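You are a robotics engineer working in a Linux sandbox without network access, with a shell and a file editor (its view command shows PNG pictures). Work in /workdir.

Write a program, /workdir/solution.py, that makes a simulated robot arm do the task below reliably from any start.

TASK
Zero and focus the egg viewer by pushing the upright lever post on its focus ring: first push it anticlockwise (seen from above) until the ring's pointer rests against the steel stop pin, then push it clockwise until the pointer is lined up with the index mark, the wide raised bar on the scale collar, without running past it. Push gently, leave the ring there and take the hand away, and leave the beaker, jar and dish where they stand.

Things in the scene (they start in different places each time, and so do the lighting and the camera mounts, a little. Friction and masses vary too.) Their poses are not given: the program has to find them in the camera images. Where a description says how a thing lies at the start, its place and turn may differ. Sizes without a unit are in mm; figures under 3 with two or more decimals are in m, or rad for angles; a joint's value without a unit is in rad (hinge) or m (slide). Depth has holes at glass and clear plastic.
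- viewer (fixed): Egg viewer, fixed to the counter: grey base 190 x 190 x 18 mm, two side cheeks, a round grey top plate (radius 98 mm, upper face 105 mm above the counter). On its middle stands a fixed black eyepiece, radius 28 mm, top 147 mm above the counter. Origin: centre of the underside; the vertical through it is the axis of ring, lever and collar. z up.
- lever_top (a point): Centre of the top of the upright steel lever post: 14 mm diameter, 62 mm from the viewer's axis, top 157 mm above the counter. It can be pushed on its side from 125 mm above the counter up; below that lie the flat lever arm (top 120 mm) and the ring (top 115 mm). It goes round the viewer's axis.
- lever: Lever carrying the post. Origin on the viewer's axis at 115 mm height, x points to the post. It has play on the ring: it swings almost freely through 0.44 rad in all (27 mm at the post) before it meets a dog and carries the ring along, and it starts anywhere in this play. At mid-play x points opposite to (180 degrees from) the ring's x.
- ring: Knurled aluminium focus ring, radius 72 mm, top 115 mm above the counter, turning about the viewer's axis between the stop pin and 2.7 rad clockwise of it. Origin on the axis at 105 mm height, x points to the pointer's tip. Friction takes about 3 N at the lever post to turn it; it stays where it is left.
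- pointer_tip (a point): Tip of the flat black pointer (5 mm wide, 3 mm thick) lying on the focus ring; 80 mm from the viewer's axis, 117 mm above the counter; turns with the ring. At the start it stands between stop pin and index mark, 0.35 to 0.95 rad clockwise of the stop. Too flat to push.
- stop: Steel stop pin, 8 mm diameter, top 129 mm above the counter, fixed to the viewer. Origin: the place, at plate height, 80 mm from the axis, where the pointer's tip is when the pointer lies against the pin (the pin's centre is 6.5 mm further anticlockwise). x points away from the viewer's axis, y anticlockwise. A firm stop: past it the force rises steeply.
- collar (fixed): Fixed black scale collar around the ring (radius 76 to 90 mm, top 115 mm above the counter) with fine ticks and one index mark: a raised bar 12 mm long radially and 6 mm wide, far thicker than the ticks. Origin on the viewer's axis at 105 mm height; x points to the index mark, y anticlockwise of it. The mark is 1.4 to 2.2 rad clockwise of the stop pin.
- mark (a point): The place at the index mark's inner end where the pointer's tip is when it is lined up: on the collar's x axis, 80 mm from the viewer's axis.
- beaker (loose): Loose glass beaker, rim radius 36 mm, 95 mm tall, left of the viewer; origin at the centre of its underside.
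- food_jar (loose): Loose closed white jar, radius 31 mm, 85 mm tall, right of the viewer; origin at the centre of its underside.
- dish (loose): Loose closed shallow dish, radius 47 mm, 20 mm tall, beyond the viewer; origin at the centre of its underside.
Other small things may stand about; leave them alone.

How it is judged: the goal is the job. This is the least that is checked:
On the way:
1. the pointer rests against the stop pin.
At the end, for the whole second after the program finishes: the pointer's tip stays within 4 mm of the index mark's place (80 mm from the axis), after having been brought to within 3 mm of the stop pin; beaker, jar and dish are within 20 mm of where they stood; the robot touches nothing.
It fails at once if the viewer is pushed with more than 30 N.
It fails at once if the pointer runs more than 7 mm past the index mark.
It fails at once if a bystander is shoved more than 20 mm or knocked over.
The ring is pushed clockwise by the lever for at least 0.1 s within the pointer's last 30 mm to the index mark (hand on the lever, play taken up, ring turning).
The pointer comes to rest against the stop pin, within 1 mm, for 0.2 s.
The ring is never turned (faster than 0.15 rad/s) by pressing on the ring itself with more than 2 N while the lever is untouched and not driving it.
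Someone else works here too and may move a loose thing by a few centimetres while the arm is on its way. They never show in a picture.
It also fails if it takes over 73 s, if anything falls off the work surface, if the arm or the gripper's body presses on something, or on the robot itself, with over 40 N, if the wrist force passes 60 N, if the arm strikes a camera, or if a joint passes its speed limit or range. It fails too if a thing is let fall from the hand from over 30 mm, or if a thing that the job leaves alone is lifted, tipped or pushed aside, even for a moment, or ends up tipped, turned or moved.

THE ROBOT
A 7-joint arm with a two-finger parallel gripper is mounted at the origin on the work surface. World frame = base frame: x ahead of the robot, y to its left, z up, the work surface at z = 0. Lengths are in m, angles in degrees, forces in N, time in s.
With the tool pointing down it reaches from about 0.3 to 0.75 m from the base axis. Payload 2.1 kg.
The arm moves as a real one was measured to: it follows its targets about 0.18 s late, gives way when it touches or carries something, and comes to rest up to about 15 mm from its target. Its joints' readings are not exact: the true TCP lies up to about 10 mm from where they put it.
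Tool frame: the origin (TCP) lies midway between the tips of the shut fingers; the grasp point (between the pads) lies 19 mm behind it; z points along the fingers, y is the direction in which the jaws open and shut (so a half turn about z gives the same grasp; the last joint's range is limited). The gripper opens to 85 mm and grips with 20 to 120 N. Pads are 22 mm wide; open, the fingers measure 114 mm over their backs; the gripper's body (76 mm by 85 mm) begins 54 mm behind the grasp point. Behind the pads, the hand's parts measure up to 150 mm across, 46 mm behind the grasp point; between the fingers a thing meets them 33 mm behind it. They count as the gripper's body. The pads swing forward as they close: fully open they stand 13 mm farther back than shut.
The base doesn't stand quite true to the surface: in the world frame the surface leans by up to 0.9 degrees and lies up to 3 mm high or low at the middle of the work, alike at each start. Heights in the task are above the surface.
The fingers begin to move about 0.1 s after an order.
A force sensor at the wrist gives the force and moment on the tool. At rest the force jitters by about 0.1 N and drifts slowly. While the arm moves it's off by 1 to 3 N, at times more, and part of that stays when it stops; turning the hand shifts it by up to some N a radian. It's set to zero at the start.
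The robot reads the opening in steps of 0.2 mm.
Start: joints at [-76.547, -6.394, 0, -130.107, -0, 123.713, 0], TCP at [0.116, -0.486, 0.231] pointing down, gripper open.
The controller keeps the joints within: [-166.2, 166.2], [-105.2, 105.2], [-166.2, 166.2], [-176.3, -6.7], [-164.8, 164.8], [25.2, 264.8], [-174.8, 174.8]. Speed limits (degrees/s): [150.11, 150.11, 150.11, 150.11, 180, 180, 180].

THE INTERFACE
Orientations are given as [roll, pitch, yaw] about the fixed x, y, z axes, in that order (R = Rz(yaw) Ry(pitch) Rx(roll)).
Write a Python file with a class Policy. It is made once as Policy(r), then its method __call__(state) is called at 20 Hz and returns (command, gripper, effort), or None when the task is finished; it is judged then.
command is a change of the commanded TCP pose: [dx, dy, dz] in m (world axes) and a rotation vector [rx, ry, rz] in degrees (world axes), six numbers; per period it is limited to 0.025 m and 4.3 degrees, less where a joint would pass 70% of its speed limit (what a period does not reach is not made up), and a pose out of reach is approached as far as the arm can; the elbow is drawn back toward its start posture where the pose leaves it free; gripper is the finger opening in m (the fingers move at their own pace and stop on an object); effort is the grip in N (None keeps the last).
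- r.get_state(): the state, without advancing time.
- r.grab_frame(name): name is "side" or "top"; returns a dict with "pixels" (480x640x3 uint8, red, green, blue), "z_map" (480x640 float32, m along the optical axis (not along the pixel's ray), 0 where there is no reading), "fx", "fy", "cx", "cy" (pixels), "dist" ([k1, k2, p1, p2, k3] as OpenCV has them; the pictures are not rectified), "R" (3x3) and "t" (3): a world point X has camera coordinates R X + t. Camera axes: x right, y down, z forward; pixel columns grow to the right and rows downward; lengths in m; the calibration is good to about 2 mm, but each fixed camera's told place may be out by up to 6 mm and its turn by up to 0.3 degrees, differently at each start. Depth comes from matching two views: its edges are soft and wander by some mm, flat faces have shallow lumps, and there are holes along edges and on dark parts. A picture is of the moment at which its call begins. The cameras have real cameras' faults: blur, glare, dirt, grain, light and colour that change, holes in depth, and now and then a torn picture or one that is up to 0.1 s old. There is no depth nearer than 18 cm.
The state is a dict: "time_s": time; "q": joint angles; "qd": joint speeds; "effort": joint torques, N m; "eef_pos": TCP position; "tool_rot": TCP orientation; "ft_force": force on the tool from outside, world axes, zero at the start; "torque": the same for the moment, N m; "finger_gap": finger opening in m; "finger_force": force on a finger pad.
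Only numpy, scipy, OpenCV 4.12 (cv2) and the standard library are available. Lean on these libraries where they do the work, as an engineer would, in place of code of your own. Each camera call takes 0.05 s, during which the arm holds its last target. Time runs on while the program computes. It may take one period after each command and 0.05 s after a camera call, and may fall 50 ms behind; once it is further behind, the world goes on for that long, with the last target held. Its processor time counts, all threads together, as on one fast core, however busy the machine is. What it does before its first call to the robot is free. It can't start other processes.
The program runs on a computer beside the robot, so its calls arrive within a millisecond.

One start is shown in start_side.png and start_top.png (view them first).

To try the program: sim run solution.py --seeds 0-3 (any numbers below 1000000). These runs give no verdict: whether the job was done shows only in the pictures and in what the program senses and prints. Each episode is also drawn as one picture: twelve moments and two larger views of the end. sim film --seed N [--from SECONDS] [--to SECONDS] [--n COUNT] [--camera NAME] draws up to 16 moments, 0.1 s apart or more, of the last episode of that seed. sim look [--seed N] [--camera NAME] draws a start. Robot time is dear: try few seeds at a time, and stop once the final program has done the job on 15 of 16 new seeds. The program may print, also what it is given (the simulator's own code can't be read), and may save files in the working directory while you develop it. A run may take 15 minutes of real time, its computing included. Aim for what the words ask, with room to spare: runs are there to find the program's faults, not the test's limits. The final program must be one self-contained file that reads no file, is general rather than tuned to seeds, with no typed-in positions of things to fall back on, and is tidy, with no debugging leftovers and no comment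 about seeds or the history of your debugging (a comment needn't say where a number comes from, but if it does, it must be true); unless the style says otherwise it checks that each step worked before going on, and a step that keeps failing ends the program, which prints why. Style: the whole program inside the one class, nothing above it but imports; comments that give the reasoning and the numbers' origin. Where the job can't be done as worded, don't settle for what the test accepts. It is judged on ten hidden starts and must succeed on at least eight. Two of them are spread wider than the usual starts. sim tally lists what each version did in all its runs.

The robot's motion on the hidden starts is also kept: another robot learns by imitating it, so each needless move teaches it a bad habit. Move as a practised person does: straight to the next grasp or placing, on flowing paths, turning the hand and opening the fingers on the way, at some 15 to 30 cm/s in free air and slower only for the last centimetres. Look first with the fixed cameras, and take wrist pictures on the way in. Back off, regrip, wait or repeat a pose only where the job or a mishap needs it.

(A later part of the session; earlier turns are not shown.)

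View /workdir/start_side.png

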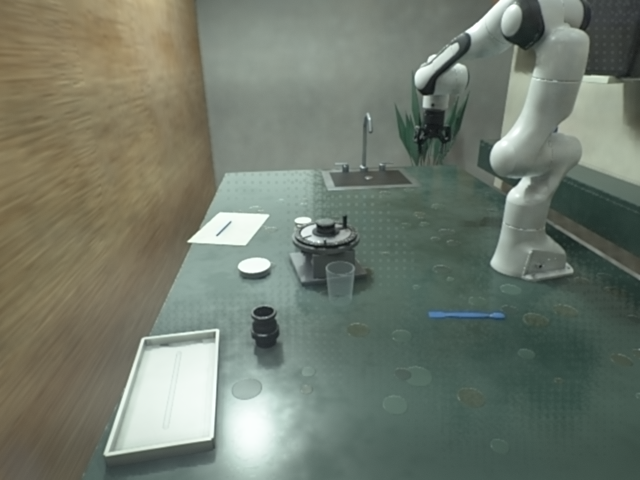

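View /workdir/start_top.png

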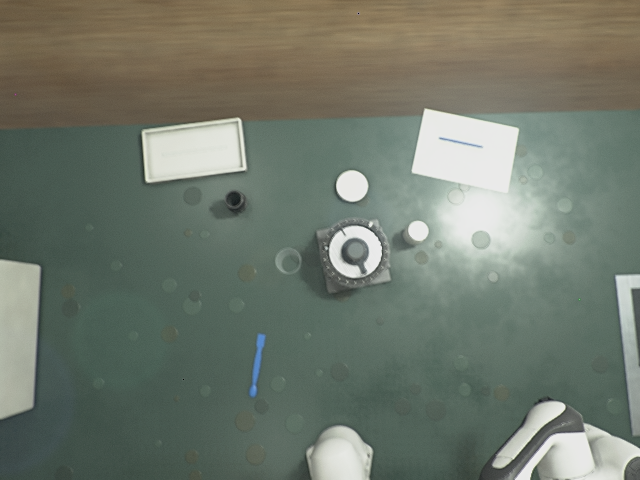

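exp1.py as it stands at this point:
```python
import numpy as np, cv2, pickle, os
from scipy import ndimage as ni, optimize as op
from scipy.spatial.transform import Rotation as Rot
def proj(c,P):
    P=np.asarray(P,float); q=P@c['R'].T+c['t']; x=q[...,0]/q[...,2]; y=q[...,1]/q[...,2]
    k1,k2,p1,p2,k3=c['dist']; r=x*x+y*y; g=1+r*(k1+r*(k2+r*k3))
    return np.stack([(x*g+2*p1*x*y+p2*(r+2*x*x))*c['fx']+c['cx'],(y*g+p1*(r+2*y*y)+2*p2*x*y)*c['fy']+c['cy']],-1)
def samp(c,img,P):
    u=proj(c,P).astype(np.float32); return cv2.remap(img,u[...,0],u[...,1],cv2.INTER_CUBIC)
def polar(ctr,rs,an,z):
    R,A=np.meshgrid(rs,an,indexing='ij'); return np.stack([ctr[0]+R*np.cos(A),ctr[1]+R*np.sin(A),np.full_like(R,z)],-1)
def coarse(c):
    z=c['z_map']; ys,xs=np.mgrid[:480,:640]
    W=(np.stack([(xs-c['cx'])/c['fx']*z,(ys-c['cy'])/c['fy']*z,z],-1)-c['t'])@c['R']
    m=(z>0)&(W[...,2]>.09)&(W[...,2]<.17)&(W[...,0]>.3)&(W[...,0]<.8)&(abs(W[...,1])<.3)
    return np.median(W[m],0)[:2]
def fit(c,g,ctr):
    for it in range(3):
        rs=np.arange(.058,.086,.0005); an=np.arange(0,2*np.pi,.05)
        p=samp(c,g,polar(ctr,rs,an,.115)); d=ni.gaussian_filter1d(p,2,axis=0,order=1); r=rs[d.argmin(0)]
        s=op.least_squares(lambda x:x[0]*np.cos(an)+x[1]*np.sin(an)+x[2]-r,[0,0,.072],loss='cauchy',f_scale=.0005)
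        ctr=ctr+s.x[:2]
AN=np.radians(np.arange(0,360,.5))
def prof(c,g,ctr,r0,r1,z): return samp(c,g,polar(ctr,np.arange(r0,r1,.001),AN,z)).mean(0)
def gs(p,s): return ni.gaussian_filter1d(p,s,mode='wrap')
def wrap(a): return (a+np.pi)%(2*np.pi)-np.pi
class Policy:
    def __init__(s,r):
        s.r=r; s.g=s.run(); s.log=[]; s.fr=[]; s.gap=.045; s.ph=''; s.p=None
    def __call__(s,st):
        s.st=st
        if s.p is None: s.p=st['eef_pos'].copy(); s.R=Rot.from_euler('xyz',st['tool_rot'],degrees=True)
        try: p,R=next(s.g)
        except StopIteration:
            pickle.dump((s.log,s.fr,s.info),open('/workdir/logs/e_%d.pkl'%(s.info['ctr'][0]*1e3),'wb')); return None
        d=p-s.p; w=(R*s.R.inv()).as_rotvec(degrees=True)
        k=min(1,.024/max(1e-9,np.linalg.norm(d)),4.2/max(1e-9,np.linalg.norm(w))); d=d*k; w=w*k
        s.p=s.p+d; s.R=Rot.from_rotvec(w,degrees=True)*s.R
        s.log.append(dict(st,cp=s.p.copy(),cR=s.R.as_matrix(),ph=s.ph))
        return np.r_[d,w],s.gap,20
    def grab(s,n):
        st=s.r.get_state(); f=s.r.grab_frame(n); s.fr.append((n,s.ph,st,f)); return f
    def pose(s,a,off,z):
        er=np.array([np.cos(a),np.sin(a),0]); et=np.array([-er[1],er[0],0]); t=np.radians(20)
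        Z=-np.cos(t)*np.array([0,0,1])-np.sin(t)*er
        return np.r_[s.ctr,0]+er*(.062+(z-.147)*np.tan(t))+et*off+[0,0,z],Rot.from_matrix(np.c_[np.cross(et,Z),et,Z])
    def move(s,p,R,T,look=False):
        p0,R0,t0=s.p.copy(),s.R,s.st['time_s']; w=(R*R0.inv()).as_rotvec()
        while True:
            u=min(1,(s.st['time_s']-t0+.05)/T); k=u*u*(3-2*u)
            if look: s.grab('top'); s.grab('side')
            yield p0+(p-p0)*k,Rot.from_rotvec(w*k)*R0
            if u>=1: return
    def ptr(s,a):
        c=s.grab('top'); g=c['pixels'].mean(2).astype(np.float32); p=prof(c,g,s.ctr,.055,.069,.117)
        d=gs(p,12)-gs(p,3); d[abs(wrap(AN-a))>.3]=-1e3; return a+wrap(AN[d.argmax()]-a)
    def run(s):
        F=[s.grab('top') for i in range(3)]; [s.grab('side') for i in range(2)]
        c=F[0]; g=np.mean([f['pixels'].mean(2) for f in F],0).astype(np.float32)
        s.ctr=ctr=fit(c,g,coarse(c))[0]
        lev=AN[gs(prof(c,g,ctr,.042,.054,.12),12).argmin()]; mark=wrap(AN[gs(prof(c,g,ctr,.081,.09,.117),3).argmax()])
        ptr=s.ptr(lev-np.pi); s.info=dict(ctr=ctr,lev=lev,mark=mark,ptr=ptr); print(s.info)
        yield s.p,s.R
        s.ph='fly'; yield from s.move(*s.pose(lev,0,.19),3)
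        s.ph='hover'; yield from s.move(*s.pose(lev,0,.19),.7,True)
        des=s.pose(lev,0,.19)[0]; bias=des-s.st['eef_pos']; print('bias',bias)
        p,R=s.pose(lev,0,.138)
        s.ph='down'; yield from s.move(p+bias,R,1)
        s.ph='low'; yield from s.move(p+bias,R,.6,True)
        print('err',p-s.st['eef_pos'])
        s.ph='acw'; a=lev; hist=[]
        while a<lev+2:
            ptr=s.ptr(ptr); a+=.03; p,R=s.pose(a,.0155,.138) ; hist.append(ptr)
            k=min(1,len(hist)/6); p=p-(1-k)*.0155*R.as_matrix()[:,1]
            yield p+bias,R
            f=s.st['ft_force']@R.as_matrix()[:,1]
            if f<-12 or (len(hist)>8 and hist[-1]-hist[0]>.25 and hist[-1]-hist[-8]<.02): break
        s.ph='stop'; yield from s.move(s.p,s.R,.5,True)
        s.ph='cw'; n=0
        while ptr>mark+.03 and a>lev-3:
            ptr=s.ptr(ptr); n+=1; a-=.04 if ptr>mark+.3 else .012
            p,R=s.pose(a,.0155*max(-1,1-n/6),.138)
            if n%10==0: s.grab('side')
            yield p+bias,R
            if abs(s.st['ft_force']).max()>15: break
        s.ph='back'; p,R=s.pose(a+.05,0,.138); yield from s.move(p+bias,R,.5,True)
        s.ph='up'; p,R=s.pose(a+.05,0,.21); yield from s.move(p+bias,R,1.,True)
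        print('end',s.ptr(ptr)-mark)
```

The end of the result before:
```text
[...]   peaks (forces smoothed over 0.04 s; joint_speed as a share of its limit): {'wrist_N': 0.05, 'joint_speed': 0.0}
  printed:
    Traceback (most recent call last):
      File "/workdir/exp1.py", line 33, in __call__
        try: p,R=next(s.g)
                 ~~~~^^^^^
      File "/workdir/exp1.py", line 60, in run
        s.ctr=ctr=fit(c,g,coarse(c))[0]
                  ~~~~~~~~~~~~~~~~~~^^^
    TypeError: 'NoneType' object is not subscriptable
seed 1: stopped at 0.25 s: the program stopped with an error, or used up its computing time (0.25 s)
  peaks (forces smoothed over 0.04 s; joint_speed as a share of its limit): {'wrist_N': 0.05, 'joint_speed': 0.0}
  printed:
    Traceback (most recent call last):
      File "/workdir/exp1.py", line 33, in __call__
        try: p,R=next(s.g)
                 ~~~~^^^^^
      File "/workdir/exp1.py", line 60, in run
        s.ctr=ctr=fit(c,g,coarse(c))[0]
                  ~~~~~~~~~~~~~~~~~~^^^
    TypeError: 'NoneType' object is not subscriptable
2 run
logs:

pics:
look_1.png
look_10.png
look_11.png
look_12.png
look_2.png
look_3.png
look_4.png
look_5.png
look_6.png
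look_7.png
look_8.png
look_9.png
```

```bash
cd /workdir; sed -i 's/^        ctr=ctr+s.x\[:2\]$/&\n    return ctr,s.x[2]/' exp1.py; sed -n 15,28p exp1.py; sim run exp1.py --seeds 0-1; ls logs pics
```

```text
    m=(z>0)&(W[...,2]>.09)&(W[...,2]<.17)&(W[...,0]>.3)&(W[...,0]<.8)&(abs(W[...,1])<.3)
    return np.median(W[m],0)[:2]
def fit(c,g,ctr):
    for it in range(3):
        rs=np.arange(.058,.086,.0005); an=np.arange(0,2*np.pi,.05)
        p=samp(c,g,polar(ctr,rs,an,.115)); d=ni.gaussian_filter1d(p,2,axis=0,order=1); r=rs[d.argmin(0)]
        s=op.least_squares(lambda x:x[0]*np.cos(an)+x[1]*np.sin(an)+x[2]-r,[0,0,.072],loss='cauchy',f_scale=.0005)
        ctr=ctr+s.x[:2]
    return ctr,s.x[2]
AN=np.radians(np.arange(0,360,.5))
def prof(c,g,ctr,r0,r1,z): return samp(c,g,polar(ctr,np.arange(r0,r1,.001),AN,z)).mean(0)
def gs(p,s): return ni.gaussian_filter1d(p,s,mode='wrap')
def wrap(a): return (a+np.pi)%(2*np.pi)-np.pi
class Policy:
seed 0: stopped at 11.55 s: the program stopped with an error, or used up its computing time (11.55 s)
  peaks (forces smoothed over 0.04 s; joint_speed as a share of its limit): {'wrist_N': 13.13, 'joint_speed': 0.22}
  printed:
    Traceback (most recent call last):
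      File "/workdir/exp1.py", line 34, in __call__
        try: p,R=next(s.g)
                 ~~~~^^^^^
    StopIteration
    
    During handling of the above exception, another exception occurred:
    
    Traceback (most recent call last):
      File "/workdir/exp1.py", line 36, in __call__
        pickle.dump((s.log,s.fr,s.info),open('/workdir/logs/e_%d.pkl'%(s.info['ctr'][0]*1e3),'wb')); return None
        ~~~~~~~~~~~^^^^^^^^^^^^^^^^^^^^^^^^^^^^^^^^^^^^^^^^^^^^^^^^^^^^^^^^^^^^^^^^^^^^^^^^^^^^^^^^
    OSError: [Errno 27] File too large
    {'ctr': array([ 0.60252725, -0.02724132]), 'lev': np.float64(3.735004599267865), 'mark': np.float64(-0.8028514559173914), 'ptr': np.float64(0.4450589592585539)}
    bias [ 0.00696893 -0.00052448  0.00110532]
    err [-0.00035643 -0.00050988 -0.00032677]
    end 1.5969762655748112
seed 1: stopped at 19.10 s: the program stopped with an error, or used up its computing time (19.1 s)
  peaks (forces smoothed over 0.04 s; joint_speed as a share of its limit): {'wrist_N': 16.74, 'joint_speed': 0.34}
  printed:
    Traceback (most recent call last):
      File "/workdir/exp1.py", line 34, in __call__
        try: p,R=next(s.g)
                 ~~~~^^^^^
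    StopIteration
    
    During handling of the above exception, another exception occurred:
    
    Traceback (most recent call last):
      File "/workdir/exp1.py", line 36, in __call__
        pickle.dump((s.log,s.fr,s.info),open('/workdir/logs/e_%d.pkl'%(s.info['ctr'][0]*1e3),'wb')); return None
        ~~~~~~~~~~~^^^^^^^^^^^^^^^^^^^^^^^^^^^^^^^^^^^^^^^^^^^^^^^^^^^^^^^^^^^^^^^^^^^^^^^^^^^^^^^^
    OSError: [Errno 27] File too large
    {'ctr': array([0.55342143, 0.06147206]), 'lev': np.float64(3.9968039870670147), 'mark': np.float64(-0.3054326190990082), 'ptr': np.float64(0.7504915783575616)}
    bias [0.00655233 0.00048191 0.00131699]
    err [-0.00128877  0.01044633 -0.01883395]
    end -0.00872664625997066
seed 0 drawn, picture: /workdir/pics/film_8_0.png
seed 1 drawn, picture: /workdir/pics/film_8_1.png
2 run
logs:
e_553.pkl
e_602.pkl

pics:
film_8_0.png
film_8_1.png
look_1.png
look_10.png
look_11.png
look_12.png
look_2.png
look_3.png
look_4.png
look_5.png
look_6.png
look_7.png
look_8.png
look_9.png
```

View /workdir/pics/film_8_0.png

View /workdir/pics/film_8_1.png

```bash
cd /workdir; ls -la logs; df -h .
```

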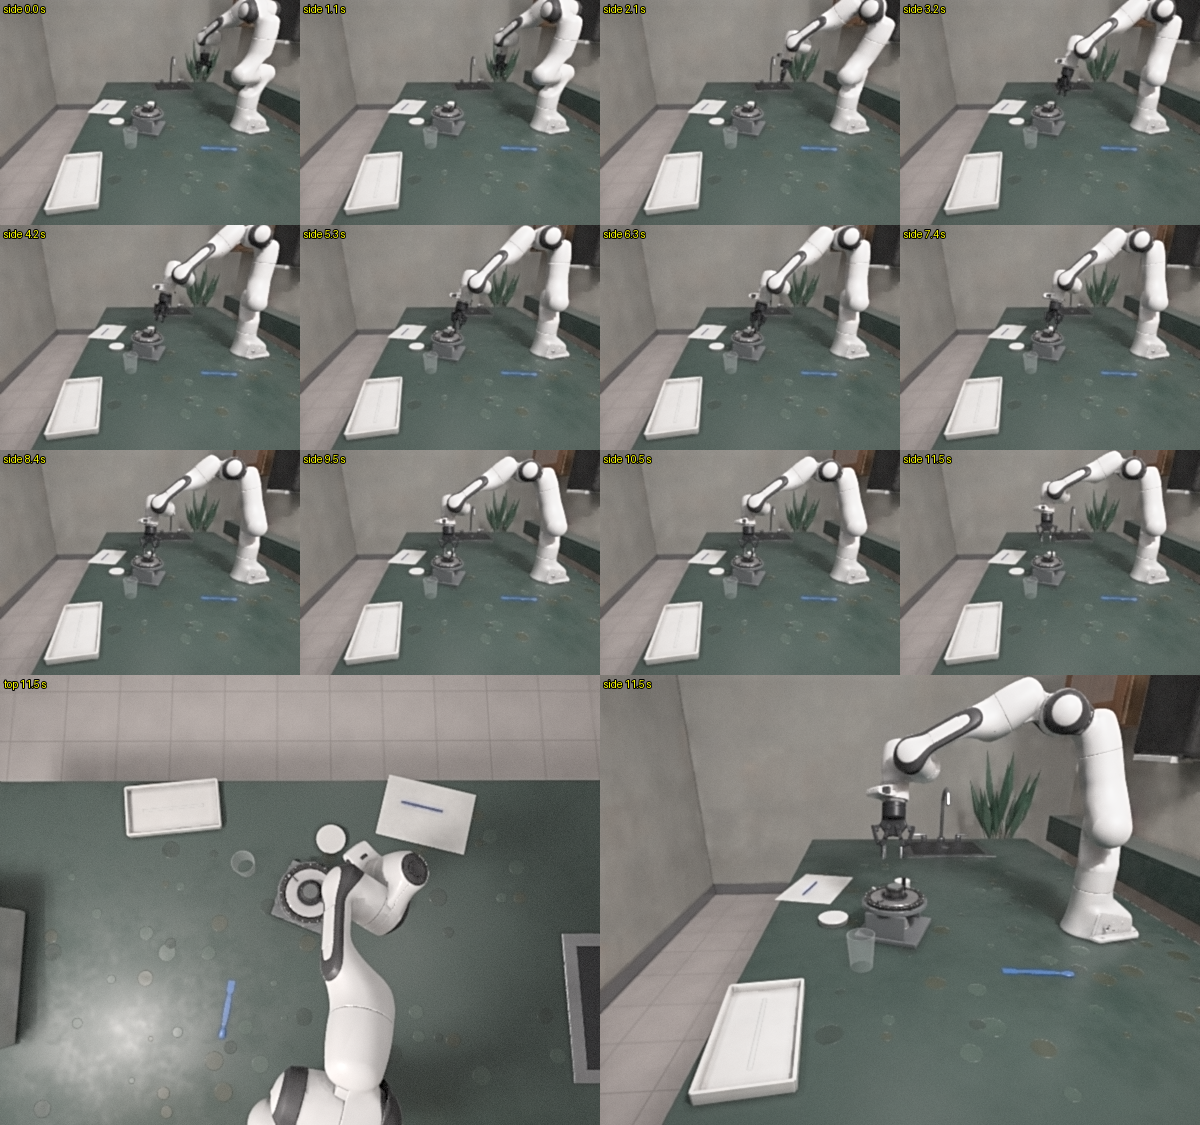

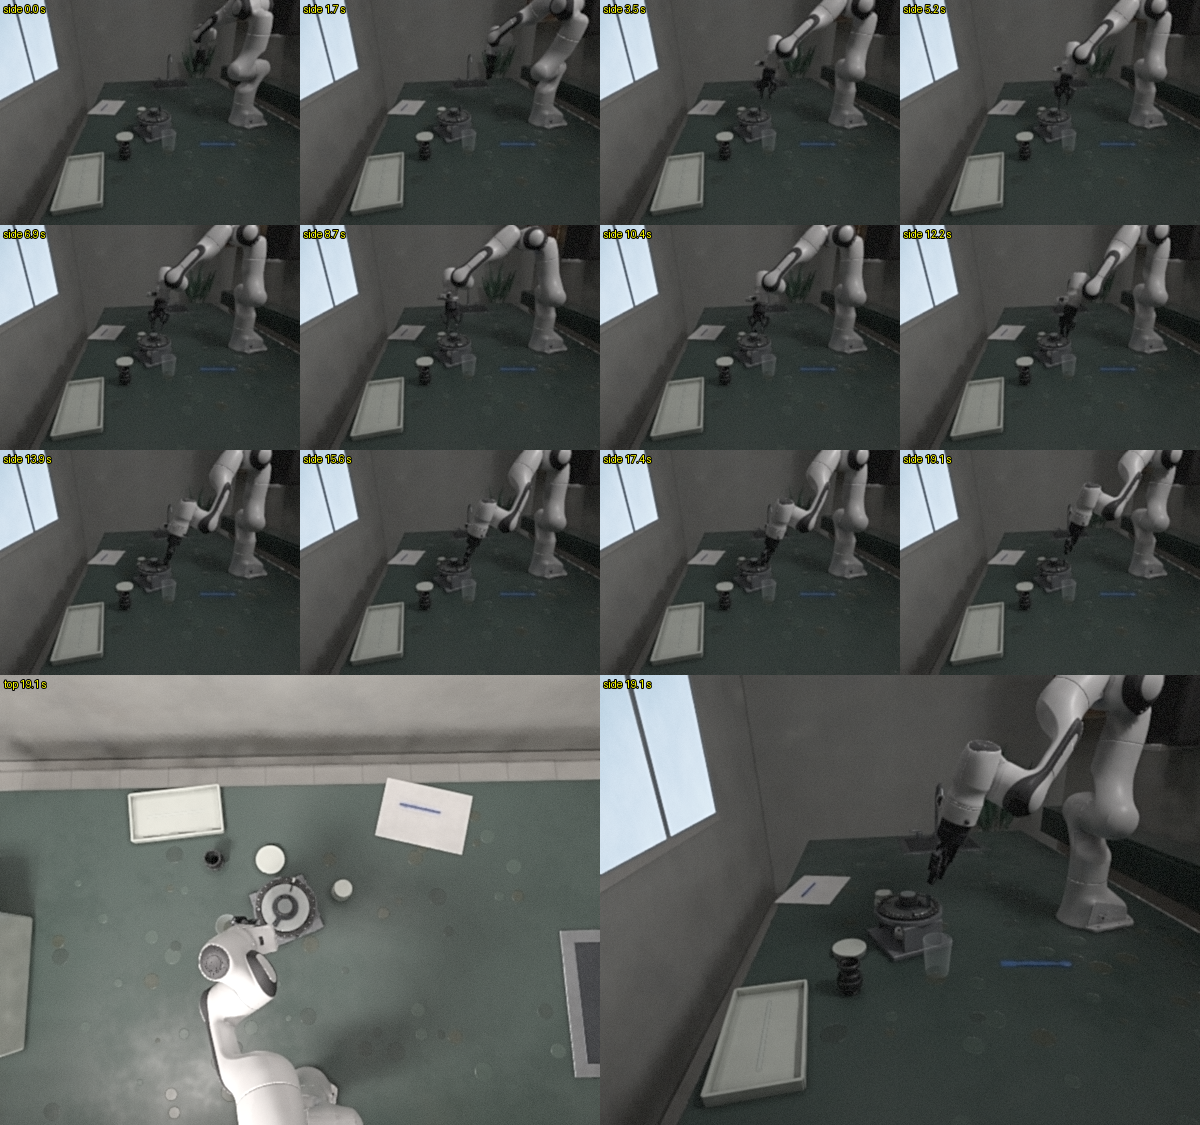

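```text
total 131080
drwxr-xr-x 2 agent agent     4096 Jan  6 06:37 .
drwxr-xr-x 5 agent agent     4096 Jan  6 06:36 ..
-rw-r--r-- 1 agent agent 67108864 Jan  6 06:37 e_553.pkl
-rw-r--r-- 1 agent agent 67108864 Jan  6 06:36 e_602.pkl
Filesystem      Size  Used Avail Use% Mounted on
/dev/vda        252G  2.5G   79G   4% /
```

```bash
cd /workdir; cat > sal.py <<'E'
import pickle,numpy as np
def load(f):
    u=pickle._Unpickler(open(f,'rb'))
    try: return u.load()
    except Exception as e:
        allv=list(u.memo.values())
        log=[v for v in allv if isinstance(v,dict) and 'cp' in v]
        fr=[v for v in allv if isinstance(v,tuple) and len(v)==4 and isinstance(v[0],str) and v[0] in('top','side')]
        return log,fr,None
if __name__=='__main__':
  np.set_printoptions(precision=1,suppress=True,linewidth=200)
  for f in('logs/e_602.pkl','logs/e_553.pkl'):
    log,fr,_=load(f); print(f,len(log),len(fr),[x[1] for x in fr][-1])
    for i,l in enumerate(log):
        if l['ph']=='fly' and i%6: continue
        if l['ph']in('cw','down') and i%2: continue
        R=l['cR']
        print('%.2f %5s'%(l['time_s'],l['ph']),l['eef_pos']*1e3,'err',(l['cp']-l['eef_pos'])@R*1e3,'F',l['ft_force']@R,'ff %.1f gap %.1f'%(l['finger_force'],l['finger_gap']*1e3), l['q'] if i%12==0 else '')
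E
python3 sal.py
```

```text
logs/e_602.pkl 139 31 acw
0.00       [ 116.4 -486.7  232.2] err [0. 0. 0.] F [0. 0. 0.] ff 0.0 gap 85.5 [ -76.5   -6.4    0.  -130.1    0.   123.7    0. ]
0.60   fly [ 117.1 -486.5  232.2] err [ -7.9 -14.    1.2] F [-0.1  0.8  0.1] ff 0.0 gap 58.9 
0.90   fly [ 134.3 -476.1  228.9] err [-18.8 -37.3   1.7] F [0.5 1.7 0.3] ff 0.0 gap 45.0 [ -75.1   -7.     0.9 -131.1    0.1  123.9   -1.4]
1.20   fly [ 173.9 -442.1  225. ] err [-16.1 -53.9   4.1] F [-0.8 -0.5  0.4] ff 0.0 gap 45.0 
1.50   fly [ 226.6 -391.2  220.8] err [ -1.9 -63.2   8.6] F [-1.6 -0.1 -0.1] ff 0.0 gap 45.0 [ -65.9  -15.3    4.2 -141.7    6.2  128.3  -14.9]
1.80   fly [ 286.7 -330.6  214.9] err [ 17.1 -62.5  12.7] F [-3.9  1.1 -0. ] ff 0.0 gap 45.0 
2.10   fly [ 348.7 -266.1  208.9] err [ 33.8 -51.7  16.7] F [-3.2  1.3 -1.6] ff 0.0 gap 45.0 [ -48.3  -19.9    7.4 -149.3   15.5  135.2  -32.6]
2.40   fly [ 404.5 -201.4  207.8] err [ 44.2 -32.1  24. ] F [-4.3  1.7  0.2] ff 0.0 gap 45.0 
2.70   fly [ 450.4 -145.   199.2] err [ 48.1 -11.7  21.5] F [-5.2 -0.3  0.5] ff 0.0 gap 45.0 [ -30.8  -15.5    9.5 -148.5   22.6  143.1  -50. ]
3.00   fly [ 493.  -103.2  194.5] err [35.9 -0.8 16.4] F [-6.8  1.8 -2.1] ff 0.0 gap 45.0 
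3.30   fly [521.3 -77.  190.4] err [16.3  4.1  6.4] F [-5.7  1.4 -0.6] ff 0.0 gap 45.0 [ -21.7   -6.     9.8 -140.7   24.9  145.8  -61.9]
3.40 hover [526.6 -72.3 189.4] err [10.   5.1  3. ] F [-5.9  1.1 -1.3] ff 0.0 gap 45.0 
3.55 hover [530.4 -69.3 188.6] err [5.9 5.5 0.6] F [-5.8  1.3 -0.4] ff 0.0 gap 45.0 
3.70 hover [531.1 -69.7 188.6] err [5.5 4.8 0.5] F [-6.  1. -1.] ff 0.0 gap 45.0 
3.85 hover [531.1 -70.3 188.8] err [5.7 4.2 0.8] F [-5.9  1.1 -0.9] ff 0.0 gap 45.0 
4.00 hover [531.1 -70.4 188.8] err [5.7 4.2 0.8] F [-6.   0.9 -0.8] ff 0.0 gap 45.0 
4.15 hover [531.2 -70.2 188.9] err [5.6 4.3 0.8] F [-5.9  0.9 -0.9] ff 0.0 gap 45.0 
4.30  down [531.2 -70.1 188.9] err [5.6 4.4 1.2] F [-5.9  1.  -0.9] ff 0.0 gap 45.0 
4.40  down [531.2 -70.1 188.9] err [5.8 4.6 4.3] F [-5.9  0.9 -0.9] ff 0.0 gap 45.0 
4.50  down [531.3 -70.  188.8] err [6.3 5.1 9.5] F [-5.9  1.  -0.9] ff 0.0 gap 45.0 [ -19.5   -4.4    8.4 -139.2   25.   146.   -63.6]
4.60  down [531.8 -69.6 187.6] err [ 6.7  5.6 15.2] F [-5.6  1.  -1.1] ff 0.0 gap 45.0 
4.70  down [533.2 -68.6 184.4] err [ 7.1  6.3 19.6] F [-6.3  1.4 -1.6] ff 0.0 gap 45.0 
4.80  down [535.2 -67.1 179. ] err [ 7.4  7.1 22.1] F [-6.5  1.1 -1. ] ff 0.0 gap 45.0 
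4.90  down [537.8 -65.4 171.9] err [ 7.6  7.7 22.4] F [-5.7  1.7 -1.5] ff 0.0 gap 45.0 
5.00  down [540.9 -63.6 164. ] err [ 7.7  8.  20.9] F [-5.6  1.9 -1. ] ff 0.0 gap 45.0 
5.10  down [544.1 -62.  156.1] err [ 7.6  7.9 17.6] F [-6.8  0.4 -0.3] ff 0.0 gap 45.0 [ -17.     1.     7.7 -138.4   26.6  150.8  -64.6]
5.20  down [547.1 -60.6 148.9] err [ 7.3  7.6 12.7] F [-6.4  1.9 -0.4] ff 0.0 gap 45.0 
5.30   low [549.7 -59.6 143.1] err [6.8 7.  6.7] F [-5.8  1.6 -0.3] ff 0.0 gap 45.0 
5.45   low [552.2 -59.  138.1] err [6.2 6.1 1.1] F [-6.   1.  -0.8] ff 0.0 gap 45.0 
5.60   low [553.3 -59.2 137.6] err [5.6 5.3 0.4] F [-6.  1. -1.] ff 0.0 gap 45.0 
5.75   low [554.  -59.6 138.2] err [5.  4.6 0.9] F [-5.8  1.2 -1.1] ff 0.0 gap 45.0 
5.90   low [554.2 -59.6 138.3] err [4.9 4.5 1. ] F [-5.9  1.  -0.9] ff 0.0 gap 45.0 
6.05   acw [554.2 -59.6 138.3] err [4.7 9.  0.9] F [-5.9  0.8 -0.9] ff 0.0 gap 45.0 
6.15   acw [554.2 -59.6 138.3] err [ 4.5 13.5  0.8] F [-5.9  0.7 -0.8] ff 0.0 gap 45.0 
6.25   acw [554.9 -60.4 138.7] err [ 4.1 16.9  1.1] F [-6.4  0.2 -1.2] ff 0.0 gap 45.0 
6.35   acw [556.9 -62.7 139.4] err [ 3.6 18.3  1.6] F [-6.2  0.2 -1.5] ff 0.0 gap 45.0 [ -15.9    4.9    6.9 -136.5   27.7  152.8  -67.5]
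6.45   acw [559.3 -65.5 139.7] err [ 3.3 19.1  1.8] F [-6.   0.  -0.7] ff 0.0 gap 45.0 
6.55   acw [562.  -68.2 139.8] err [ 3.1 19.7  1.8] F [-7.3  0.1 -1.1] ff 0.0 gap 45.0 
6.65   acw [565.1 -71.1 139.8] err [ 2.9 17.4  1.8] F [-5.9  0.7 -0.8] ff 0.0 gap 45.0 
6.75   acw [568.3 -74.1 139.8] err [ 2.8 14.9  1.7] F [-6.6 -0.1 -1.6] ff 0.3 gap 45.0 
6.85   acw [571.  -76.4 139.5] err [ 2.9 13.2  1.5] F [-5.9  0.3 -1.8] ff 0.2 gap 45.0 
6.95   acw [571.6 -76.2 139.2] err [ 2.6 14.7  1.1] F [-6.9 -3.  -2.6] ff 1.4 gap 45.0 
7.05   acw [571.8 -75.6 139.1] err [ 2.1 16.7  0.7] F [-7.3 -3.3 -3. ] ff 1.6 gap 45.0 
7.15   acw [572.3 -75.5 139. ] err [ 1.6 18.2  0.5] F [-6.5 -3.9 -2.7] ff 1.6 gap 45.0 
7.25   acw [573.2 -75.8 138.9] err [ 1.4 19.1  0.3] F [-7.6 -4.4 -1.7] ff 1.7 gap 45.0 
7.35   acw [574.3 -76.5 138.8] err [ 1.3 19.6  0.2] F [-7.6 -4.  -2.9] ff 1.8 gap 45.0 
7.45   acw [575.6 -77.4 138.8] err [ 1.3 19.9  0.1] F [-7.8 -5.3 -2.5] ff 1.9 gap 45.0 
7.55   acw [576.9 -78.3 138.8] err [ 1.3 20.   0.1] F [-8.2 -4.5 -2.3] ff 1.9 gap 45.0 [ -18.8   11.3    5.7 -125.6   27.7  140.3  -88.9]
7.65   acw [578.4 -79.4 138.8] err [ 1.4 20.   0.1] F [-9.1 -5.4 -2.5] ff 1.9 gap 45.0 
7.75   acw [580.1 -80.4 138.7] err [ 1.5 19.9  0.1] F [-8.5 -5.6 -2.6] ff 1.9 gap 45.0 
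7.85   acw [581.7 -81.4 138.7] err [ 1.6 19.7  0.2] F [-8.3 -4.8 -2.7] ff 1.9 gap 45.0 
7.95   acw [583.5 -82.4 138.7] err [ 1.7 19.6  0.2] F [-8.6 -5.6 -2.8] ff 1.9 gap 45.0 
8.05   acw [585.2 -83.3 138.7] err [ 1.8 19.4  0.2] F [-8.7 -5.6 -1.9] ff 1.8 gap 45.0 
8.15   acw [587.1 -84.1 138.7] err [ 1.9 19.2  0.2] F [-9.4 -5.9 -2.5] ff 1.8 gap 45.0 
8.25   acw [588.  -84.3 138.5] err [ 1.7 20.1 -0. ] F [-8.2 -6.8 -3.5] ff 2.5 gap 45.0 
8.35   acw [588.  -83.6 138.4] err [ 0.9 22.1 -0.4] F [-8.7 -8.7 -3.8] ff 3.3 gap 45.0 
8.45   acw [587.9 -82.9 138.3] err [ 0.2 24.1 -0.8] F [-8.  -9.8 -3. ] ff 3.7 gap 45.0 
8.55   acw [587.8 -82.2 138.2] err [-0.7 26.1 -1.2] F [ -7.8 -10.1  -2.7] ff 4.2 gap 45.0 
8.65   acw [587.7 -81.6 138. ] err [-1.6 28.1 -1.7] F [ -8.3 -11.3  -2.8] ff 4.7 gap 45.0 
8.75   acw [587.5 -80.9 137.9] err [-2.5 30.  -2.2] F [ -6.5 -11.9  -3.2] ff 5.2 gap 45.0 [ -20.7   17.8    6.3 -114.5   22.6  127.6 -104.6]
8.85  stop [587.3 -80.2 137.8] err [-3.1 30.3 -2.5] F [ -6.8 -13.8  -2.6] ff 5.7 gap 45.0 
9.00  stop [586.9 -79.3 137.6] err [-3.8 30.8 -3. ] F [ -6.7 -14.5  -4.6] ff 6.4 gap 45.0 
9.15  stop [586.7 -78.9 137.5] err [-4.1 31.  -3.3] F [ -6.4 -14.7  -4.1] ff 6.5 gap 45.0 
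9.30  stop [586.7 -78.8 137.5] err [-4.2 31.1 -3.3] F [ -6.5 -14.8  -3.8] ff 6.5 gap 45.0 
9.55  back [586.7 -78.7 137.5] err [-3.7 26.1 -3.1] F [ -7.  -14.4  -4. ] ff 6.5 gap 45.0 
9.70  back [586.6 -78.9 137.5] err [-3.9 22.8 -3.2] F [ -5.7 -14.2  -3.2] ff 6.3 gap 45.0 
9.85  back [586.6 -78.9 137.5] err [-4.2 18.4 -3.3] F [ -5.2 -14.3  -3. ] ff 6.3 gap 45.0 
10.00  back [586.7 -78.8 137.5] err [-4.3 16.2 -3.3] F [ -5.4 -14.4  -2.8] ff 6.3 gap 45.0 
10.15  back [586.6 -78.7 137.4] err [-4.4 16.3 -3.4] F [ -5.6 -13.5  -3.3] ff 5.9 gap 45.0 
10.30    up [586.5 -78.5 137.4] err [-4.5 16.4 -4. ] F [ -5.6 -13.1  -4.1] ff 5.7 gap 45.0 
10.45    up [586.5 -78.5 137.5] err [ -4.6  16.4 -11.4] F [ -5.4 -13.3  -3.8] ff 5.7 gap 45.0 [ -21.5   19.5    7.  -111.5   21.   123.7 -109. ]
10.60    up [586.5 -78.5 137.5] err [ -4.6  16.4 -25. ] F [ -5.4 -13.   -3.9] ff 5.7 gap 45.0 
10.75    up [586.4 -78.5 137.7] err [ -4.7  16.4 -41.5] F [ -5.6 -11.8  -0.9] ff 4.9 gap 45.0 
10.90    up [586.3 -78.9 138.8] err [ -4.6  16.5 -57.1] F [-5.6 -9.2  5.3] ff 3.5 gap 45.0 
11.05    up [586.3 -81.4 144.9] err [ -4.4  16.2 -64.1] F [-6.  -8.   5.6] ff 3.5 gap 45.0 
11.20    up [587.  -87.6 160.2] err [ -4.   14.7 -55. ] F [-6.3 -4.9  1.9] ff 0.0 gap 45.0 
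11.35    up [599.6 -99.7 187.6] err [ -3.5   0.6 -26.3] F [-7.4 -1.9 -2.9] ff 0.0 gap 45.0 
logs/e_553.pkl 211 31 acw
0.00       [ 116.4 -486.7  232.2] err [0. 0. 0.] F [0. 0. 0.] ff 0.0 gap 85.5 [ -76.5   -6.4    0.  -130.1    0.   123.7   -0. ]
0.60   fly [ 117.1 -486.5  232.2] err [-10.  -13.7   1.2] F [-0.2  0.4  0. ] ff 0.0 gap 58.9 
0.90   fly [ 132.9 -473.6  228.4] err [-23.4 -38.    1.4] F [-0.   0.3  0.2] ff 0.0 gap 45.0 [ -75.1   -7.3    0.7 -131.5    0.1  123.8   -2.2]
1.20   fly [ 169.4 -433.2  225.1] err [-20.4 -56.8   4.8] F [ 0.1 -0.2  0.7] ff 0.0 gap 45.0 
1.50   fly [ 217.7 -373.6  221.1] err [ -3.8 -67.9  10. ] F [-0.2 -0.8  0.1] ff 0.0 gap 45.0 [ -65.3  -18.2    3.2 -144.2    6.8  127.   -19.1]
1.80   fly [ 272.6 -302.6  215.3] err [ 19.  -66.9  15. ] F [-1.1 -3.1 -2.2] ff 0.0 gap 45.0 
2.10   fly [ 329.4 -227.3  209.2] err [ 38.6 -53.7  19.2] F [ 0.5 -2.8  0.4] ff 0.0 gap 45.0 [ -45.2  -26.     5.8 -154.2   16.7  132.   -39.4]
2.40   fly [ 381.5 -152.8  207.4] err [ 48.4 -31.5  25.3] F [ 2.2 -1.6 -2.2] ff 0.0 gap 45.0 
2.70   fly [421.8 -86.9 199.6] err [51.  -7.4 22.9] F [ 1.5 -2.  -1.3] ff 0.0 gap 45.0 [ -24.   -22.3    7.4 -154.3   24.6  139.7  -58.3]
3.00   fly [460.2 -37.6 194.8] err [37.5  3.7 17.2] F [ 1.3 -3.8  0.1] ff 0.0 gap 45.0 
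3.30   fly [486.5  -6.1 190.4] err [16.   6.2  6.2] F [ 2.9 -3.7  0.9] ff 0.0 gap 45.0 [ -13.   -11.6    7.5 -146.    27.3  142.9  -71.5]
3.40 hover [491.5  -0.4 189.3] err [9.3 6.2 2.7] F [ 2.6 -2.8  0.2] ff 0.0 gap 45.0 
3.55 hover [495.    3.  188.3] err [5.1 5.7 0.1] F [ 2.5 -3.7  0.7] ff 0.0 gap 45.0 
3.70 hover [495.7   2.5 188.3] err [5.  4.9 0. ] F [ 2.1 -3.5  0.3] ff 0.0 gap 45.0 
3.85 hover [495.9   2.  188.5] err [5.2 4.4 0.3] F [ 2.3 -3.6  0.4] ff 0.0 gap 45.0 
4.00 hover [495.9   2.  188.6] err [5.1 4.4 0.4] F [ 2.3 -3.7  0.3] ff 0.0 gap 45.0 
4.15 hover [495.9   2.3 188.6] err [4.9 4.6 0.3] F [ 2.3 -3.5  0.2] ff 0.0 gap 45.0 
4.30  down [495.9   2.4 188.7] err [4.9 4.7 0.8] F [ 2.3 -3.7  0.2] ff 0.0 gap 45.0 
4.40  down [495.9   2.4 188.7] err [5.1 4.9 3.8] F [ 2.3 -3.7  0.1] ff 0.0 gap 45.0 
4.50  down [496.1   2.6 188.7] err [5.3 5.4 8.9] F [ 2.4 -3.7 -0.1] ff 0.0 gap 45.0 [ -10.4   -9.7    5.9 -144.5   27.4  143.1  -73.4]
4.60  down [496.7   3.1 187.6] err [ 5.6  5.8 14.7] F [ 2.5 -3.1 -0.5] ff 0.0 gap 45.0 
4.70  down [498.    4.2 184.5] err [ 5.8  6.2 19.2] F [ 2.  -2.7  0.1] ff 0.0 gap 45.0 
4.80  down [499.7   6.1 179.1] err [ 5.9  6.9 21.6] F [ 2.3 -3.5 -0.7] ff 0.0 gap 45.0 
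4.90  down [501.6   8.4 172. ] err [ 6.2  7.6 21.8] F [ 2.3 -3.7 -0.1] ff 0.0 gap 45.0 
5.00  down [503.9  10.9 164. ] err [ 6.4  8.1 20.2] F [ 1.8 -3.6 -0.9] ff 0.0 gap 45.0 
5.10  down [506.6  12.7 156.5] err [ 6.5  7.7 17.4] F [ -3.5  -6.  -21.7] ff 13.3 gap 45.0 [  -7.5   -4.4    5.1 -144.2   29.6  148.5  -74.7]
5.20  down [512.5   8.5 157.5] err [ 5.7  0.7 21. ] F [ 0.7 -3.2 -5.8] ff 2.6 gap 45.0 
5.30   low [514.9   7.3 157. ] err [ 5.3 -1.9 20.8] F [ -0.3  -4.4 -11.2] ff 4.9 gap 45.0 
5.45   low [516.    6.8 156.9] err [ 5.  -2.9 20.5] F [ -0.9  -4.5 -12. ] ff 5.8 gap 45.0 
5.60   low [516.1   6.7 156.8] err [ 5.  -3.2 20.5] F [ -0.8  -4.6 -12.5] ff 6.1 gap 45.0 
5.75   low [516.2   6.7 156.8] err [ 5.  -3.2 20.5] F [ -0.7  -4.6 -12.4] ff 6.0 gap 45.0 
5.90   low [516.2   6.7 156.8] err [ 5.  -3.2 20.5] F [ -0.7  -4.5 -12.5] ff 6.0 gap 45.0 
6.05   acw [516.2   6.7 156.8] err [ 5.1  1.5 20.5] F [ -0.6  -4.7 -12.4] ff 6.0 gap 45.0 
6.15   acw [516.2   6.7 156.8] err [ 5.1  6.2 20.5] F [ -0.5  -4.8 -12.4] ff 6.0 gap 45.0 
6.25   acw [516.8   6.  156.8] err [ 5.2 10.  20.5] F [  0.6  -5.8 -11.7] ff 5.5 gap 45.0 
6.35   acw [519.1   4.4 156.7] err [ 5.2 11.9 20.4] F [ -0.4  -5.8 -11.3] ff 5.5 gap 45.0 [  -6.7   -3.     3.6 -143.    30.6  149.9  -77.8]
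6.45   acw [522.3   2.4 156.6] err [ 5.1 12.8 20.3] F [ -0.   -4.8 -10.7] ff 5.4 gap 45.0 
6.55   acw [526.2   0.3 156.6] err [ 4.9 13.1 20.2] F [  0.7  -5.5 -11.3] ff 5.3 gap 45.0 
6.65   acw [530.5  -1.6 156.6] err [ 4.6 10.5 20.1] F [ -0.6  -4.2 -10.8] ff 5.1 gap 45.0 
6.75   acw [535.1  -3.3 156.7] err [ 4.1  7.8 19.9] F [  0.6  -3.9 -10.5] ff 4.9 gap 45.0 
6.85   acw [539.5  -4.5 156.6] err [ 3.6  5.3 19.7] F [ 0.7 -4.1 -9.4] ff 4.8 gap 45.0 
6.95   acw [543.2  -5.4 156.6] err [ 3.1  3.6 19.5] F [  0.4  -4.6 -10.3] ff 4.7 gap 45.0 
7.05   acw [546.3  -6.  156.6] err [ 2.9  2.6 19.4] F [ 0.6 -2.9 -9.3] ff 4.7 gap 45.0 
7.15   acw [549.   -6.4 156.6] err [ 2.7  2.  19.4] F [ 1.2 -3.9 -9.4] ff 4.6 gap 45.0 
7.25   acw [551.4  -6.8 156.5] err [ 2.8  1.6 19.3] F [ 0.1 -3.1 -9.5] ff 4.7 gap 45.0 
7.35   acw [553.6  -7.2 156.5] err [ 2.8  1.5 19.3] F [ -0.   -3.8 -10. ] ff 4.6 gap 45.0 
7.45   acw [555.7  -7.5 156.5] err [ 3.   1.4 19.3] F [  0.9  -2.7 -10. ] ff 4.6 gap 45.0 
7.55   acw [557.8  -7.7 156.4] err [ 3.1  1.4 19.3] F [ 0.1 -3.2 -9.5] ff 4.5 gap 45.0 [  -8.2    5.7    1.5 -130.3   29.5  139.4  -97.5]
7.65   acw [559.8  -7.9 156.4] err [ 3.2  1.4 19.4] F [ 0.  -3.3 -9.6] ff 4.3 gap 45.0 
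7.75   acw [560.4  -8.1 156. ] err [ 3.9  2.8 19.2] F [ -0.4  -5.7 -12.2] ff 6.2 gap 45.0 
7.85   acw [560.3  -8.9 156.2] err [ 4.9  4.9 19.7] F [ 0.3 -6.5 -9.2] ff 5.0 gap 45.0 
7.95   acw [560.2  -9.6 155.9] err [ 5.9  7.  19.8] F [  0.3  -6.5 -11.6] ff 6.0 gap 45.0 
8.05   acw [560.2 -10.3 155.9] err [ 6.8  9.1 20.2] F [ -0.   -8.2 -10.4] ff 5.8 gap 45.0 
8.15   acw [560.2 -11.1 155.8] err [ 7.7 11.2 20.4] F [ -0.8  -8.3 -11.8] ff 6.2 gap 45.0 
8.25   acw [560.2 -11.8 155.8] err [ 8.4 13.4 20.6] F [ -0.4 -10.1 -11.5] ff 6.2 gap 45.0 
8.35   acw [560.3 -12.5 155.7] err [ 9.2 15.5 20.8] F [ -0.4 -10.7 -11.8] ff 6.4 gap 45.0 
8.45  stop [560.4 -13.2 155.7] err [ 9.9 15.4 21. ] F [ -0.8 -10.5 -11.9] ff 6.4 gap 45.0 
8.60  stop [561.1 -13.8 155.4] err [10.5 14.7 20.9] F [ 2.9 -4.4 -0.4] ff 0.0 gap 45.0 
8.75  stop [565.9  -1.4 147.2] err [1.7 9.8 9. ] F [ 4.  -1.6  0.9] ff 0.0 gap 45.0 
8.90  stop [567.9   5.8 139.3] err [-2.4  7.8 -0.9] F [ 3.4 -2.7  1.6] ff 0.0 gap 45.0 [  -9.8   14.     3.4 -119.5   24.   128.2 -111.1]
9.15    cw [570.2   5.8 138.7] err [-3.1 -4.1 -1.8] F [ 3.4 -2.7  0.1] ff 0.0 gap 45.0 
9.35    cw [572.2   4.3 138.5] err [ -3.2 -15.9  -2. ] F [ 3.  -3.1 -0.1] ff 0.0 gap 45.0 
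9.55    cw [569.9   3.  134.4] err [ -1.8 -23.4  -5.9] F [ 3.7 -2.9  0.3] ff 0.0 gap 45.0 
9.75    cw [561.4   2.2 133.2] err [ -0.2 -25.1  -6.6] F [ 3.3 -2.9  0.1] ff 0.3 gap 45.0 
9.95    cw [552.    2.1 134. ] err [  1.4 -26.   -5.1] F [ 2.2 -3.1  0.8] ff 0.2 gap 45.0 
10.20    cw [541.    5.4 134.5] err [  1.8 -24.6  -4.4] F [ 3.  -3.2 -0.7] ff 0.2 gap 45.0 [  -9.2    6.9    3.6 -131.6   29.2  139.1  -98.7]
10.40    cw [537.2   8.1 134.6] err [  0.7 -24.5  -4.7] F [2.1 0.2 1.4] ff 1.6 gap 45.0 
10.60    cw [532.4  11.2 134.6] err [  0.2 -23.4  -4.9] F [2.4 0.2 1.2] ff 1.5 gap 45.0 
10.80    cw [528.3  14.6 134.7] err [ -0.5 -22.7  -5.1] F [ 1.9 -1.8  1. ] ff 1.5 gap 45.0 
11.00    cw [525.   18.3 134.7] err [ -1.5 -22.2  -5.4] F [ 1.3 -0.3  0.1] ff 1.5 gap 45.0 
11.25    cw [521.3  23.1 134.9] err [ -2.4 -20.6  -5.6] F [ 2.2 -0.7  0.2] ff 1.5 gap 45.0 
11.45    cw [519.5  26.8 135. ] err [ -3.6 -20.8  -5.9] F [ 0.9 -0.2  0.5] ff 1.5 gap 45.0 [  -5.1   -0.5    5.9 -144.3   32.3  155.2  -70.7]
11.65    cw [517.4  31.5 135.2] err [ -4.8 -20.   -6.1] F [ 0.5 -0.1 -0.4] ff 1.6 gap 45.0 
11.85    cw [515.4  36.8 135.5] err [ -5.8 -18.5  -6.2] F [ 0.9 -0.9 -0.9] ff 1.6 gap 45.0 
12.05    cw [513.8  42.1 135.6] err [ -6.7 -17.1  -6.4] F [ 2.1 -0.4  0.5] ff 1.5 gap 45.0 
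12.30    cw [512.5  48.3 135.7] err [ -7.5 -14.7  -6.6] F [ 2.4 -0.7  0.5] ff 1.4 gap 45.0 
12.50    cw [511.9  53.7 135.7] err [ -8.2 -13.3  -6.8] F [ 1.3 -0.7 -1.4] ff 1.5 gap 45.0 
12.70    cw [511.3  60.8 135.7] err [ -8.5 -10.1  -6.9] F [ 2.3 -0.7 -0.5] ff 1.5 gap 45.0 [  -4.1   -3.1   11.8 -150.8   16.1  166.9  -23. ]
12.90    cw [511.4  66.5 135.9] err [-8.7 -8.3 -6.8] F [ 3.7 -1.   1.6] ff 1.5 gap 45.0 
13.10    cw [511.3  70.9 136.1] err [-8.2 -7.8 -6.4] F [ 2.4 -1.5  0.3] ff 1.5 gap 45.0 
13.35    cw [510.6  75.7 136.1] err [-6.6 -7.  -5.8] F [ 2.9 -0.5  0.6] ff 1.4 gap 45.0 
13.55    cw [509.4  79.4 135.6] err [-4.2 -7.7 -5.5] F [ 2.5 -0.7 -1. ] ff 1.4 gap 45.0 
13.75    cw [507.   83.3 134.6] err [-0.3 -8.7 -5.1] F [ 3.  -0.3  0.2] ff 1.4 gap 45.0 
13.95    cw [505.6  86.4 135.2] err [ 1.7 -7.5 -3.8] F [ 1.2 -0.6  1.1] ff 1.3 gap 45.0 [ -12.4   -3.2   22.3 -149.7  -21.3  164.2   41.5]
14.15    cw [505.1  87.9 136.1] err [ 2.5 -7.7 -2.6] F [ 1.3 -1.1  0.5] ff 0.9 gap 45.0 
14.40    cw [505.1  88.1 136.7] err [ 2.5 -8.9 -1.9] F [ 0.6 -1.   0.3] ff 0.8 gap 45.0 
14.60    cw [505.   88.3 137.2] err [  2.6 -10.2  -1.3] F [ 1.  -0.6  1.2] ff 1.2 gap 45.0 
14.80    cw [505.3  89.1 137.4] err [  2.7 -10.8  -1.1] F [ 1.3 -0.1  1.1] ff 1.2 gap 45.0 
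15.00    cw [506.   90.6 137.5] err [  2.7 -10.7  -0.9] F [1.5 0.1 0.6] ff 1.2 gap 45.0 
15.20    cw [506.8  91.7 137.6] err [  2.5 -10.7  -1. ] F [0.9 0.2 1.4] ff 1.1 gap 45.0 [ -10.5   -2.4   22.2 -146.9  -28.4  158.6   59.5]
15.45    cw [507.8  93.1 137.6] err [  2.3 -10.6  -1. ] F [0.9 0.1 0.5] ff 1.1 gap 45.0 
15.65    cw [508.4  94.  137.7] err [  2.2 -10.9  -0.9] F [0.7 0.1 0.8] ff 1.1 gap 45.0 
15.85    cw [509.3  95.1 137.7] err [  2.1 -11.   -0.9] F [1.  0.2 0.6] ff 1.1 gap 45.0 
16.05    cw [510.2  96.1 137.8] err [  1.9 -11.1  -0.9] F [0.9 0.4 1. ] ff 1.1 gap 45.0 
16.25    cw [511.1  97.2 137.8] err [  1.8 -11.2  -1. ] F [0.7 0.  0.7] ff 1.1 gap 45.0 
16.50    cw [512.2  98.5 137.9] err [  1.7 -10.9  -0.9] F [0.9 0.4 0.5] ff 1.1 gap 45.0 [  -5.4   -0.5   18.9 -143.4  -31.3  153.7   71.3]
16.70    cw [513.   99.2 137.9] err [  1.5 -11.3  -1. ] F [1.1 0.1 0.6] ff 1.1 gap 45.0 
16.90    cw [513.9 100.2 137.9] err [  1.5 -11.4  -0.9] F [1.3 0.3 0.5] ff 1.1 gap 45.0 
17.10  back [514.8 101.3 138. ] err [  1.4 -10.2  -0.9] F [0.9 0.3 0.3] ff 1.1 gap 45.0 
17.25  back [515.6 102.  138. ] err [ 1.2 -3.2 -1. ] F [0.8 0.4 0.2] ff 1.1 gap 45.0 
17.40  back [516.  102.6 138. ] err [ 1.   5.5 -1.1] F [1.  0.5 0.1] ff 1.1 gap 45.0 
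17.55  back [516.1 102.5 138. ] err [ 0.7  9.4 -1.2] F [-0.1 -0.4 -0.6] ff 0.8 gap 45.0 
17.70  back [516.5 101.4 137.9] err [-0.1  8.7 -1.6] F [-0.7 -2.4 -0.6] ff 0.0 gap 45.0 
17.85    up [516.6  99.1 136.8] err [-1.   6.9 -3.6] F [-0.2 -2.2 -0.9] ff 0.0 gap 45.0 
18.00    up [516.   97.2 135.5] err [ -1.2   5.  -12.4] F [-0.5 -1.8 -0.9] ff 0.0 gap 45.0 [  -1.2    0.9   15.  -141.6  -32.   151.5   76.5]
18.15    up [515.8  97.2 135.3] err [ -0.9   5.  -26.2] F [-0.5 -2.1 -0.8] ff 0.0 gap 45.0 
18.30    up [516.3  98.6 137.3] err [ -1.3   6.4 -40.9] F [-0.6 -2.4 -0.7] ff 0.0 gap 45.0 
18.45    up [517.2 101.3 145.3] err [ -3.2   9.1 -49.9] F [-0.9 -1.7 -0.7] ff 0.6 gap 45.0 
18.60    up [514.4 103.4 158.6] err [ -4.6   9.3 -49.8] F [-0.8 -1.6 -1.1] ff 0.0 gap 45.0 
18.75    up [510.9 107.3 176.6] err [ -5.9  10.6 -38.5] F [-0.2 -1.7 -2.7] ff 0.0 gap 45.0 
18.90    up [506.4 110.6 193.6] err [ -6.5  10.8 -21.3] F [ 0.1 -1.5 -2.1] ff 0.0 gap 45.0
```

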